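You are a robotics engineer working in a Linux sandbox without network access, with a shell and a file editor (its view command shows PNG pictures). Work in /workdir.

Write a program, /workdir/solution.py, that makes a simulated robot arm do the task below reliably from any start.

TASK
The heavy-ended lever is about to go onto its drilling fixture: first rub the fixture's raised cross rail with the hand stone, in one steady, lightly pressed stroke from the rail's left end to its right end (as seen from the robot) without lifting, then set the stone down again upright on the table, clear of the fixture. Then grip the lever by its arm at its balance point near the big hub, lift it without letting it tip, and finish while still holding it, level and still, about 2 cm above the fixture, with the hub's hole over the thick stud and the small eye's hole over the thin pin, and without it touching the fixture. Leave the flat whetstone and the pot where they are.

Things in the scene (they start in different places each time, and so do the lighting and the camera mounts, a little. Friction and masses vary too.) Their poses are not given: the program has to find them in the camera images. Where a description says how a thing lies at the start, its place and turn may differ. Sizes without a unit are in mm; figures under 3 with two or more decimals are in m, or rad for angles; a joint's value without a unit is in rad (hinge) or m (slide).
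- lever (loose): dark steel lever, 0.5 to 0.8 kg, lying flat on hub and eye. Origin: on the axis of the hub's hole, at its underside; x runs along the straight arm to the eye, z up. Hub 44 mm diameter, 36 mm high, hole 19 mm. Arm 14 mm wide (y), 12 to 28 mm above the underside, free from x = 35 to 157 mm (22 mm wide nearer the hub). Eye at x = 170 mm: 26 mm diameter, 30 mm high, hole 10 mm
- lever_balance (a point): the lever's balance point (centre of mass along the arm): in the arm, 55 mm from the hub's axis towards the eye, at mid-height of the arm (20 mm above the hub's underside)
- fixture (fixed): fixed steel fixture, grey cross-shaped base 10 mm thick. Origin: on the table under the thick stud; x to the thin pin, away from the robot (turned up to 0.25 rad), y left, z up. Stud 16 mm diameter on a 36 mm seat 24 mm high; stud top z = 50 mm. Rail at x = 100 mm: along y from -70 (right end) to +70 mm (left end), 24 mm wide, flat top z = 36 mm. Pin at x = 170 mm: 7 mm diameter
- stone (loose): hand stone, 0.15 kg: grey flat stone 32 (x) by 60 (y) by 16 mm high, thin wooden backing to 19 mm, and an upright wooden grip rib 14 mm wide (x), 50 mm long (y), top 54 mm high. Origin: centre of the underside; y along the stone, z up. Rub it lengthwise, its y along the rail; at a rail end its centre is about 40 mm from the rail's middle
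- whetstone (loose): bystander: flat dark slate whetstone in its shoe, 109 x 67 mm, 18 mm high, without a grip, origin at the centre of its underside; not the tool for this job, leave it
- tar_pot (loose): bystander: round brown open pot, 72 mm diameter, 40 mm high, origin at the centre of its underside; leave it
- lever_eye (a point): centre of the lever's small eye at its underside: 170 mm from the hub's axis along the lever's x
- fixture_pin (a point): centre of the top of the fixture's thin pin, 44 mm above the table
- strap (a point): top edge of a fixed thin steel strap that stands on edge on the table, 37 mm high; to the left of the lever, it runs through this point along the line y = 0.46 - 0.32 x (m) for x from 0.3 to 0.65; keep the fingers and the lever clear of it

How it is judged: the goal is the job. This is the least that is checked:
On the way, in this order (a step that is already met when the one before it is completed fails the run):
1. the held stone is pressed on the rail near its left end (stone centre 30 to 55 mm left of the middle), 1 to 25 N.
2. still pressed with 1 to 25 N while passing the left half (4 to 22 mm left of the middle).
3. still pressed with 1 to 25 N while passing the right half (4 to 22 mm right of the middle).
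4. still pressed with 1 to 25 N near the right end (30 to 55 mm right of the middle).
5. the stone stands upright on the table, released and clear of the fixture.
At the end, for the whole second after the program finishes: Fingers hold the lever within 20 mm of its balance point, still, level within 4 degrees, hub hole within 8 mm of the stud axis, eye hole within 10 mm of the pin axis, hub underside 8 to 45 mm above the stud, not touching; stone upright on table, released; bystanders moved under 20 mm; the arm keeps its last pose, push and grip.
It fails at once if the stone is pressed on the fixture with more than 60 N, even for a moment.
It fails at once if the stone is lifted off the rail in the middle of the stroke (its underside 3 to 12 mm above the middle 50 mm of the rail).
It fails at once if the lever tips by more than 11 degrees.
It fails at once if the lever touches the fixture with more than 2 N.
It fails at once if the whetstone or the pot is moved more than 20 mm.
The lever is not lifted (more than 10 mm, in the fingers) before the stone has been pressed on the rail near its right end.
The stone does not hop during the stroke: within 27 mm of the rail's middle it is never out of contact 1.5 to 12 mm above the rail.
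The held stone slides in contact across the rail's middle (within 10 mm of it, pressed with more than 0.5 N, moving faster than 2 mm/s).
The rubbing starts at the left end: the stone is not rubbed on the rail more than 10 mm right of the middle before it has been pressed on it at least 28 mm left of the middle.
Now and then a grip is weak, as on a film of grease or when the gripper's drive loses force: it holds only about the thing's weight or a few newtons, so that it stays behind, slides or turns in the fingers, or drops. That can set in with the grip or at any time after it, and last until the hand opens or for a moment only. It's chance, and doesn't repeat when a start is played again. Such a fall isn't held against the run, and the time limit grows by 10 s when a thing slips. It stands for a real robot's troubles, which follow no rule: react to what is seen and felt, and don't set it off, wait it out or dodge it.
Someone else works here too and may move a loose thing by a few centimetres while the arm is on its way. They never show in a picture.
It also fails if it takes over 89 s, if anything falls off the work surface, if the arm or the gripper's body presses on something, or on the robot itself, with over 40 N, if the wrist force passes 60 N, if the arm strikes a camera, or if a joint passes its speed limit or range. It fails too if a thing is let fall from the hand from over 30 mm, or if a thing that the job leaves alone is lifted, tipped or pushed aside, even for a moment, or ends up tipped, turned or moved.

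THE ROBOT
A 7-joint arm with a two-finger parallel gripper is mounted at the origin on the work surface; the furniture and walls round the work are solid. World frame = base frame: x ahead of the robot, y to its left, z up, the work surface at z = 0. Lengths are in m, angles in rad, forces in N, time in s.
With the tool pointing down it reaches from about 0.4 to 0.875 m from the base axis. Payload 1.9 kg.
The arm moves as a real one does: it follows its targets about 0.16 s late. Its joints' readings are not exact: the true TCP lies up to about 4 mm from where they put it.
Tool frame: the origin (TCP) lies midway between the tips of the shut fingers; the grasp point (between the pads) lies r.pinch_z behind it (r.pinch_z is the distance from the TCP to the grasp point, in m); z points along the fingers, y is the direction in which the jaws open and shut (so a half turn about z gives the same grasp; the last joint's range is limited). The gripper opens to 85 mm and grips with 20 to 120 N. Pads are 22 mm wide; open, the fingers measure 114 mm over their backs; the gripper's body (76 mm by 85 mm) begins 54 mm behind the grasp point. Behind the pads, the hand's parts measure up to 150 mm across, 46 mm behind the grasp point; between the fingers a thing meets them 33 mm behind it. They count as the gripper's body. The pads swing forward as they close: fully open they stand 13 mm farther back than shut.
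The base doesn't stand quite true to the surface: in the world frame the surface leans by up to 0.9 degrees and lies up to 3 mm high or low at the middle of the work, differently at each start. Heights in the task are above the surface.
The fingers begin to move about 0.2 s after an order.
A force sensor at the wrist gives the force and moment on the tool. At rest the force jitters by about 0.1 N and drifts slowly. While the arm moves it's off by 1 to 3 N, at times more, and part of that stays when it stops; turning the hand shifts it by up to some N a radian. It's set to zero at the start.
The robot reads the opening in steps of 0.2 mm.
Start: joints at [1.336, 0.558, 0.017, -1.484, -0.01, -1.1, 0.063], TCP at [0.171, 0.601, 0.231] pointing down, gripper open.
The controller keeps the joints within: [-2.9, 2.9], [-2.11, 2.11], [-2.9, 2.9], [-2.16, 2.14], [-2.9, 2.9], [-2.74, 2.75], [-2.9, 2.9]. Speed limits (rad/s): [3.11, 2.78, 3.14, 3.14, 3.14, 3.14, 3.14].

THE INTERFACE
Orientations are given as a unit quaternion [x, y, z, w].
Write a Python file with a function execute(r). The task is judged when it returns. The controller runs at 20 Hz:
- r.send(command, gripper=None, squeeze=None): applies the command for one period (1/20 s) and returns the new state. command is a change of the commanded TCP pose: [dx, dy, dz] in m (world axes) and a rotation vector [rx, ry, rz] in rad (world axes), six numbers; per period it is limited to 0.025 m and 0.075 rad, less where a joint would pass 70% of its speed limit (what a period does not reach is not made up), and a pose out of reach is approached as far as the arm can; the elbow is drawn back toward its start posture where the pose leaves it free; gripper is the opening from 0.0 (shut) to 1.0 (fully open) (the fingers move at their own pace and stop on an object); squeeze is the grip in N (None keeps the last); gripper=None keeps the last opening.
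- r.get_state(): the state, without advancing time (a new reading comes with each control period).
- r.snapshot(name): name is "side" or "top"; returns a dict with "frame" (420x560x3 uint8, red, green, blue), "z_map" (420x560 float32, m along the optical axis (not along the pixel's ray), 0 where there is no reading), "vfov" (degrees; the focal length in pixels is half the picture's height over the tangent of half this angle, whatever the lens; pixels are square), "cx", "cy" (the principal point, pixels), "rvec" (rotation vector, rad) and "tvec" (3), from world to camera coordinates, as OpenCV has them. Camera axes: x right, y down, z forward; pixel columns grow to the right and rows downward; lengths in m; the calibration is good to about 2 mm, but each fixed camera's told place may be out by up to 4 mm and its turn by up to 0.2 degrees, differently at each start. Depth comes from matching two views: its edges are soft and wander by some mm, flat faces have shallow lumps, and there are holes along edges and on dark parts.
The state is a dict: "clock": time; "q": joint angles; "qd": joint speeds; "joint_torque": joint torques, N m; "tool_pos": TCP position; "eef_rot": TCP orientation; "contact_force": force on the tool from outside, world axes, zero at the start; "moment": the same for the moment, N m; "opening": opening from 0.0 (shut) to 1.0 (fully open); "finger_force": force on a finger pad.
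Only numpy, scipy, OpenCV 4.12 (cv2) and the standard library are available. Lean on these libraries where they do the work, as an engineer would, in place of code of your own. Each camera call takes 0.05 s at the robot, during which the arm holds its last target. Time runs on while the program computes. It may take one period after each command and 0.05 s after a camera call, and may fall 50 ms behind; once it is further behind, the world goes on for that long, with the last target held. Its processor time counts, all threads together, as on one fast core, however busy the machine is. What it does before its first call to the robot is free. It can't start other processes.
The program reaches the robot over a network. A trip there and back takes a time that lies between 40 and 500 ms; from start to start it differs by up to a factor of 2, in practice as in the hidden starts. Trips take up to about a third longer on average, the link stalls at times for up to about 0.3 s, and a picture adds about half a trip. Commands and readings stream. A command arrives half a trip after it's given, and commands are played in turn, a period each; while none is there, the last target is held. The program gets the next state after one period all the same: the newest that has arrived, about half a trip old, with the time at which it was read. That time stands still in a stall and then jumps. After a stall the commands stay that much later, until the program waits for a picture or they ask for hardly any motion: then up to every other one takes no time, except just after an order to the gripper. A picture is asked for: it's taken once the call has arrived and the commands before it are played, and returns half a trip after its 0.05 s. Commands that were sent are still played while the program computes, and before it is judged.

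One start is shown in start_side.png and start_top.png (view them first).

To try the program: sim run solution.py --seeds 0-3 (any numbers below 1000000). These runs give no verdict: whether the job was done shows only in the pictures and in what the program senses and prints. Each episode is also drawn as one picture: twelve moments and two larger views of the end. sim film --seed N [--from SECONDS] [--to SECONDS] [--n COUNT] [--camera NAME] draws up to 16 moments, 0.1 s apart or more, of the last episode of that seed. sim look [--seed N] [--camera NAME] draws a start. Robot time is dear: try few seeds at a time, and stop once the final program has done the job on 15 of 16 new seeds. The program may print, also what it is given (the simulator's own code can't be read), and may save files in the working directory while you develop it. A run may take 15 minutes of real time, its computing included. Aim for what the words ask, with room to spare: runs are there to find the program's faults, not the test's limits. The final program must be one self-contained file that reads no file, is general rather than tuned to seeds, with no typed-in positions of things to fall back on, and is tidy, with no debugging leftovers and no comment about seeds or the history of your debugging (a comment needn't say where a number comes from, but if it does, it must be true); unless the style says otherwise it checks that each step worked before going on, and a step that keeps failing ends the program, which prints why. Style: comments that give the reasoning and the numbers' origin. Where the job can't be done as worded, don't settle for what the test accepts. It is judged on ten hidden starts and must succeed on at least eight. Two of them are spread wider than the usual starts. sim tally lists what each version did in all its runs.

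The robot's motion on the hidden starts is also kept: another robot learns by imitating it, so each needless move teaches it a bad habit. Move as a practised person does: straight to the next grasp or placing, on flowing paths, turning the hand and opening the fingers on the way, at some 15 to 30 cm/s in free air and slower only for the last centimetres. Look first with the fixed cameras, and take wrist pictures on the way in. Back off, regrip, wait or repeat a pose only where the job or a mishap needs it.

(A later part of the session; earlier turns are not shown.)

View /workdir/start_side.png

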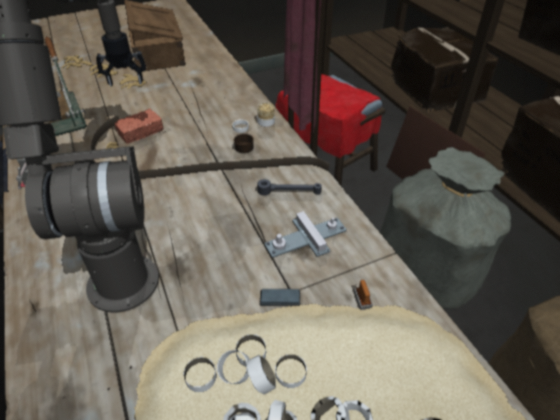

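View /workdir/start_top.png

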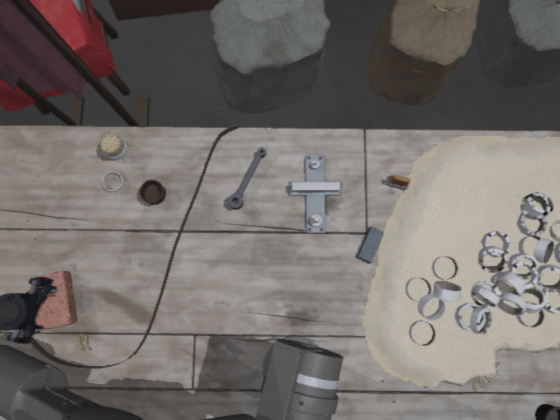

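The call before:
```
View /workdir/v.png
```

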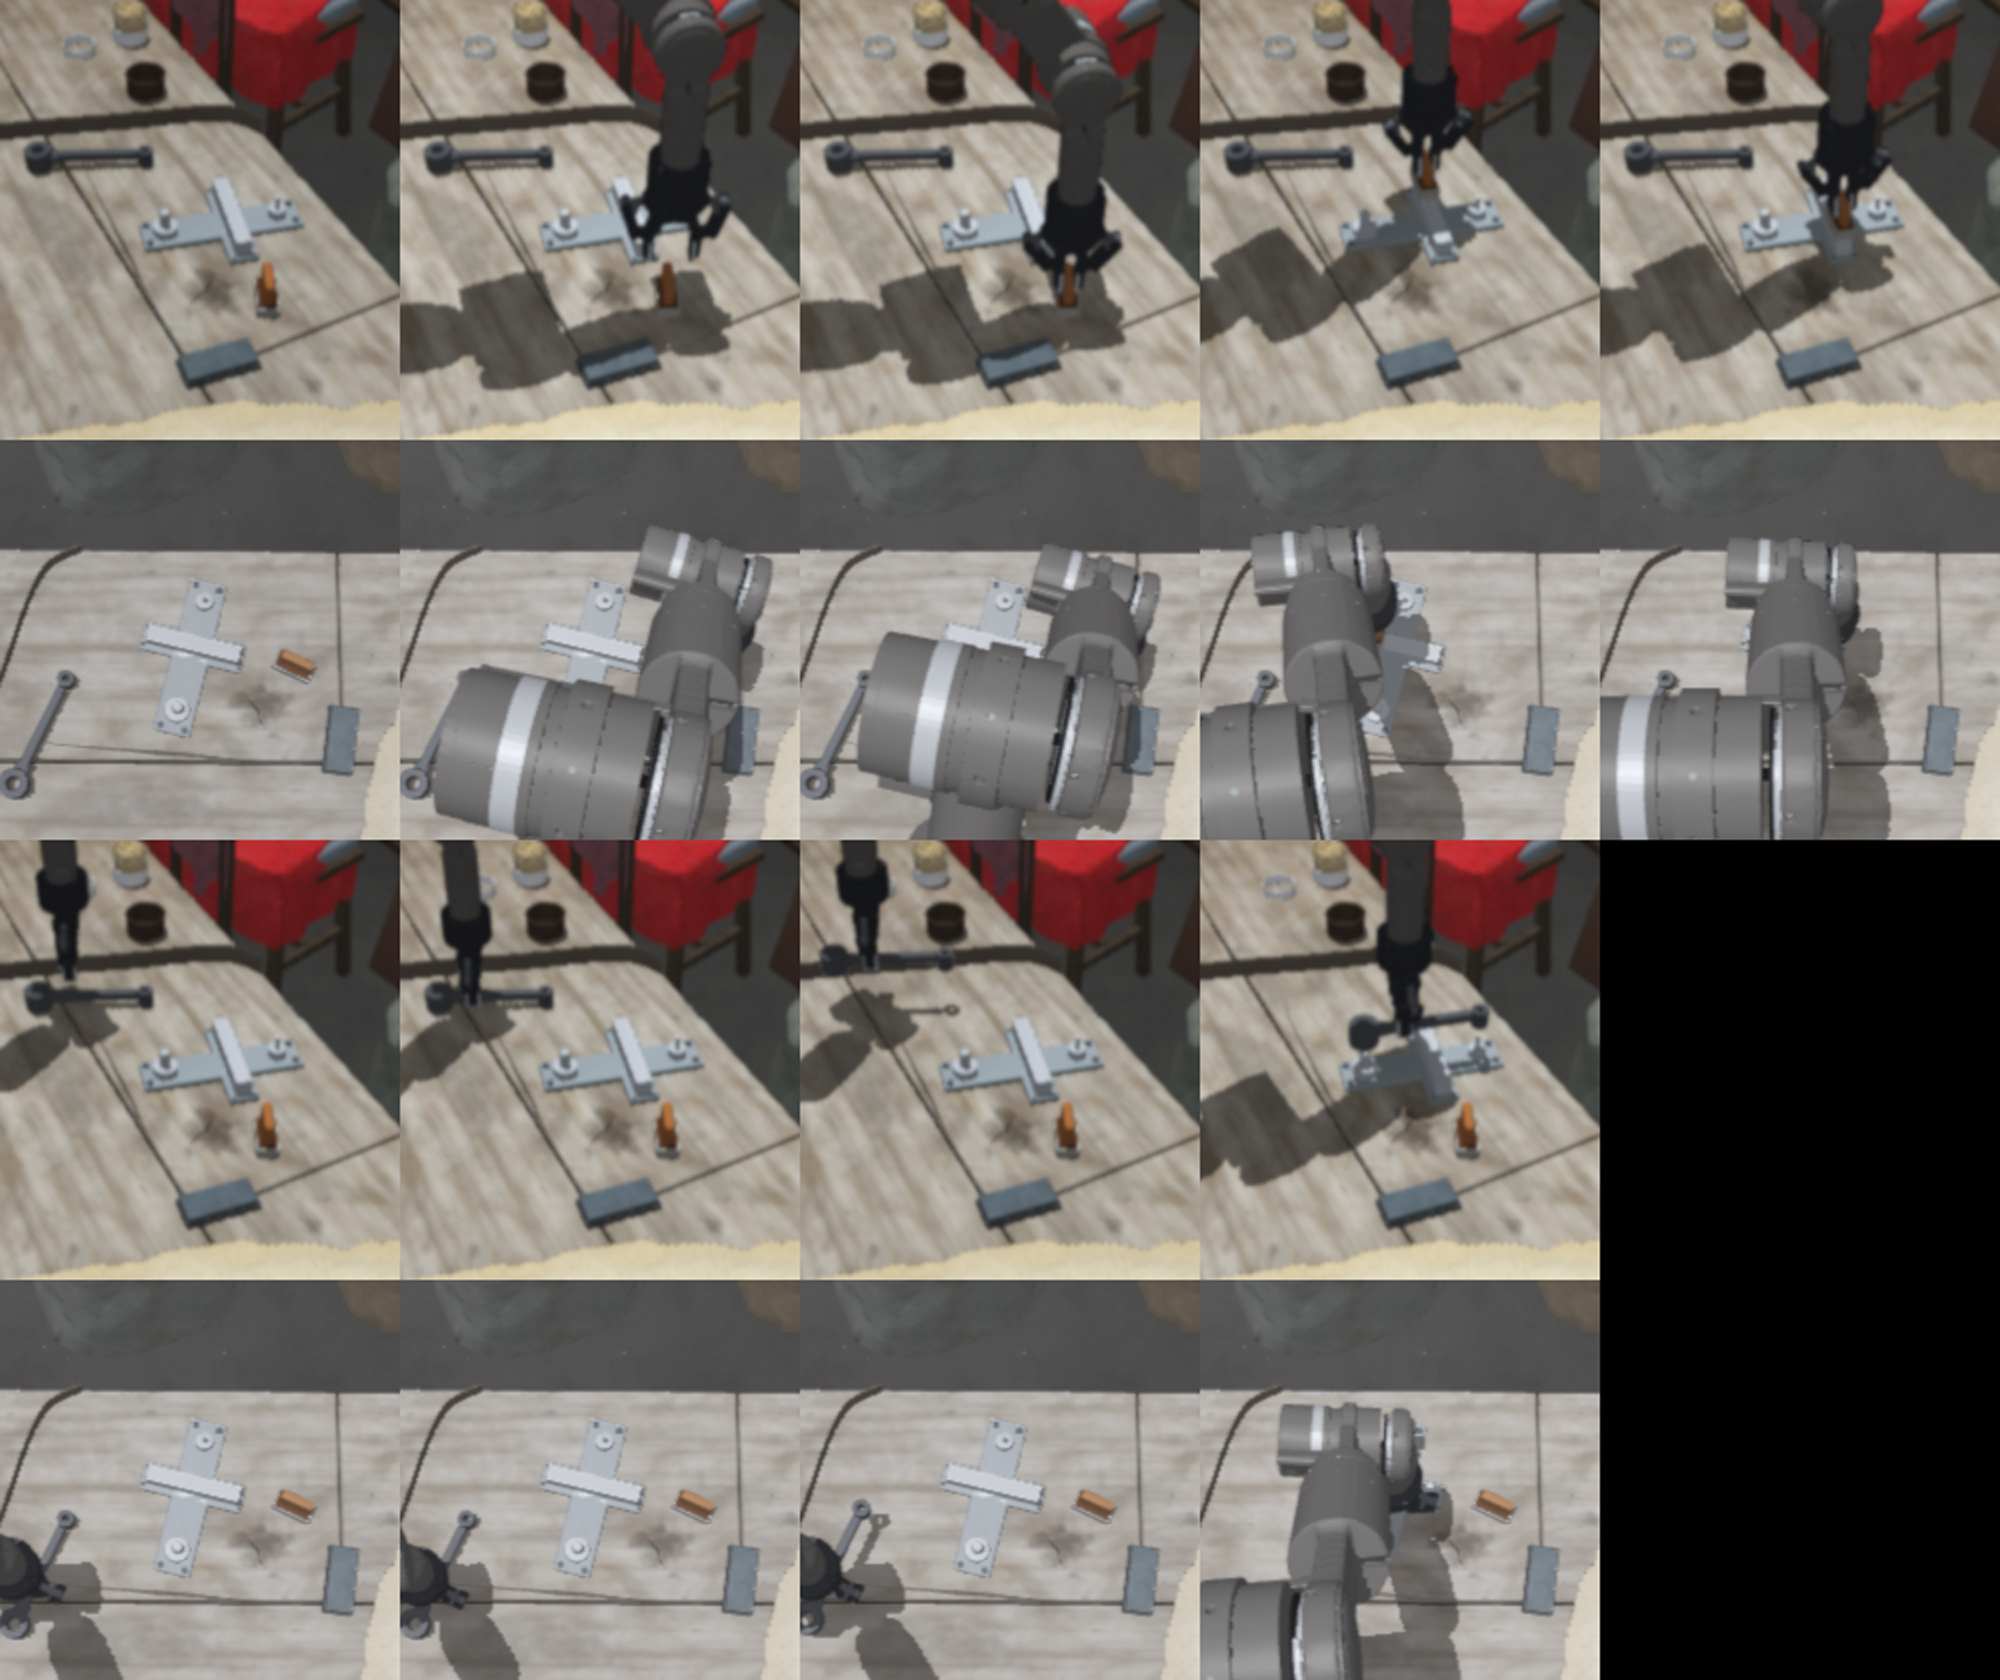

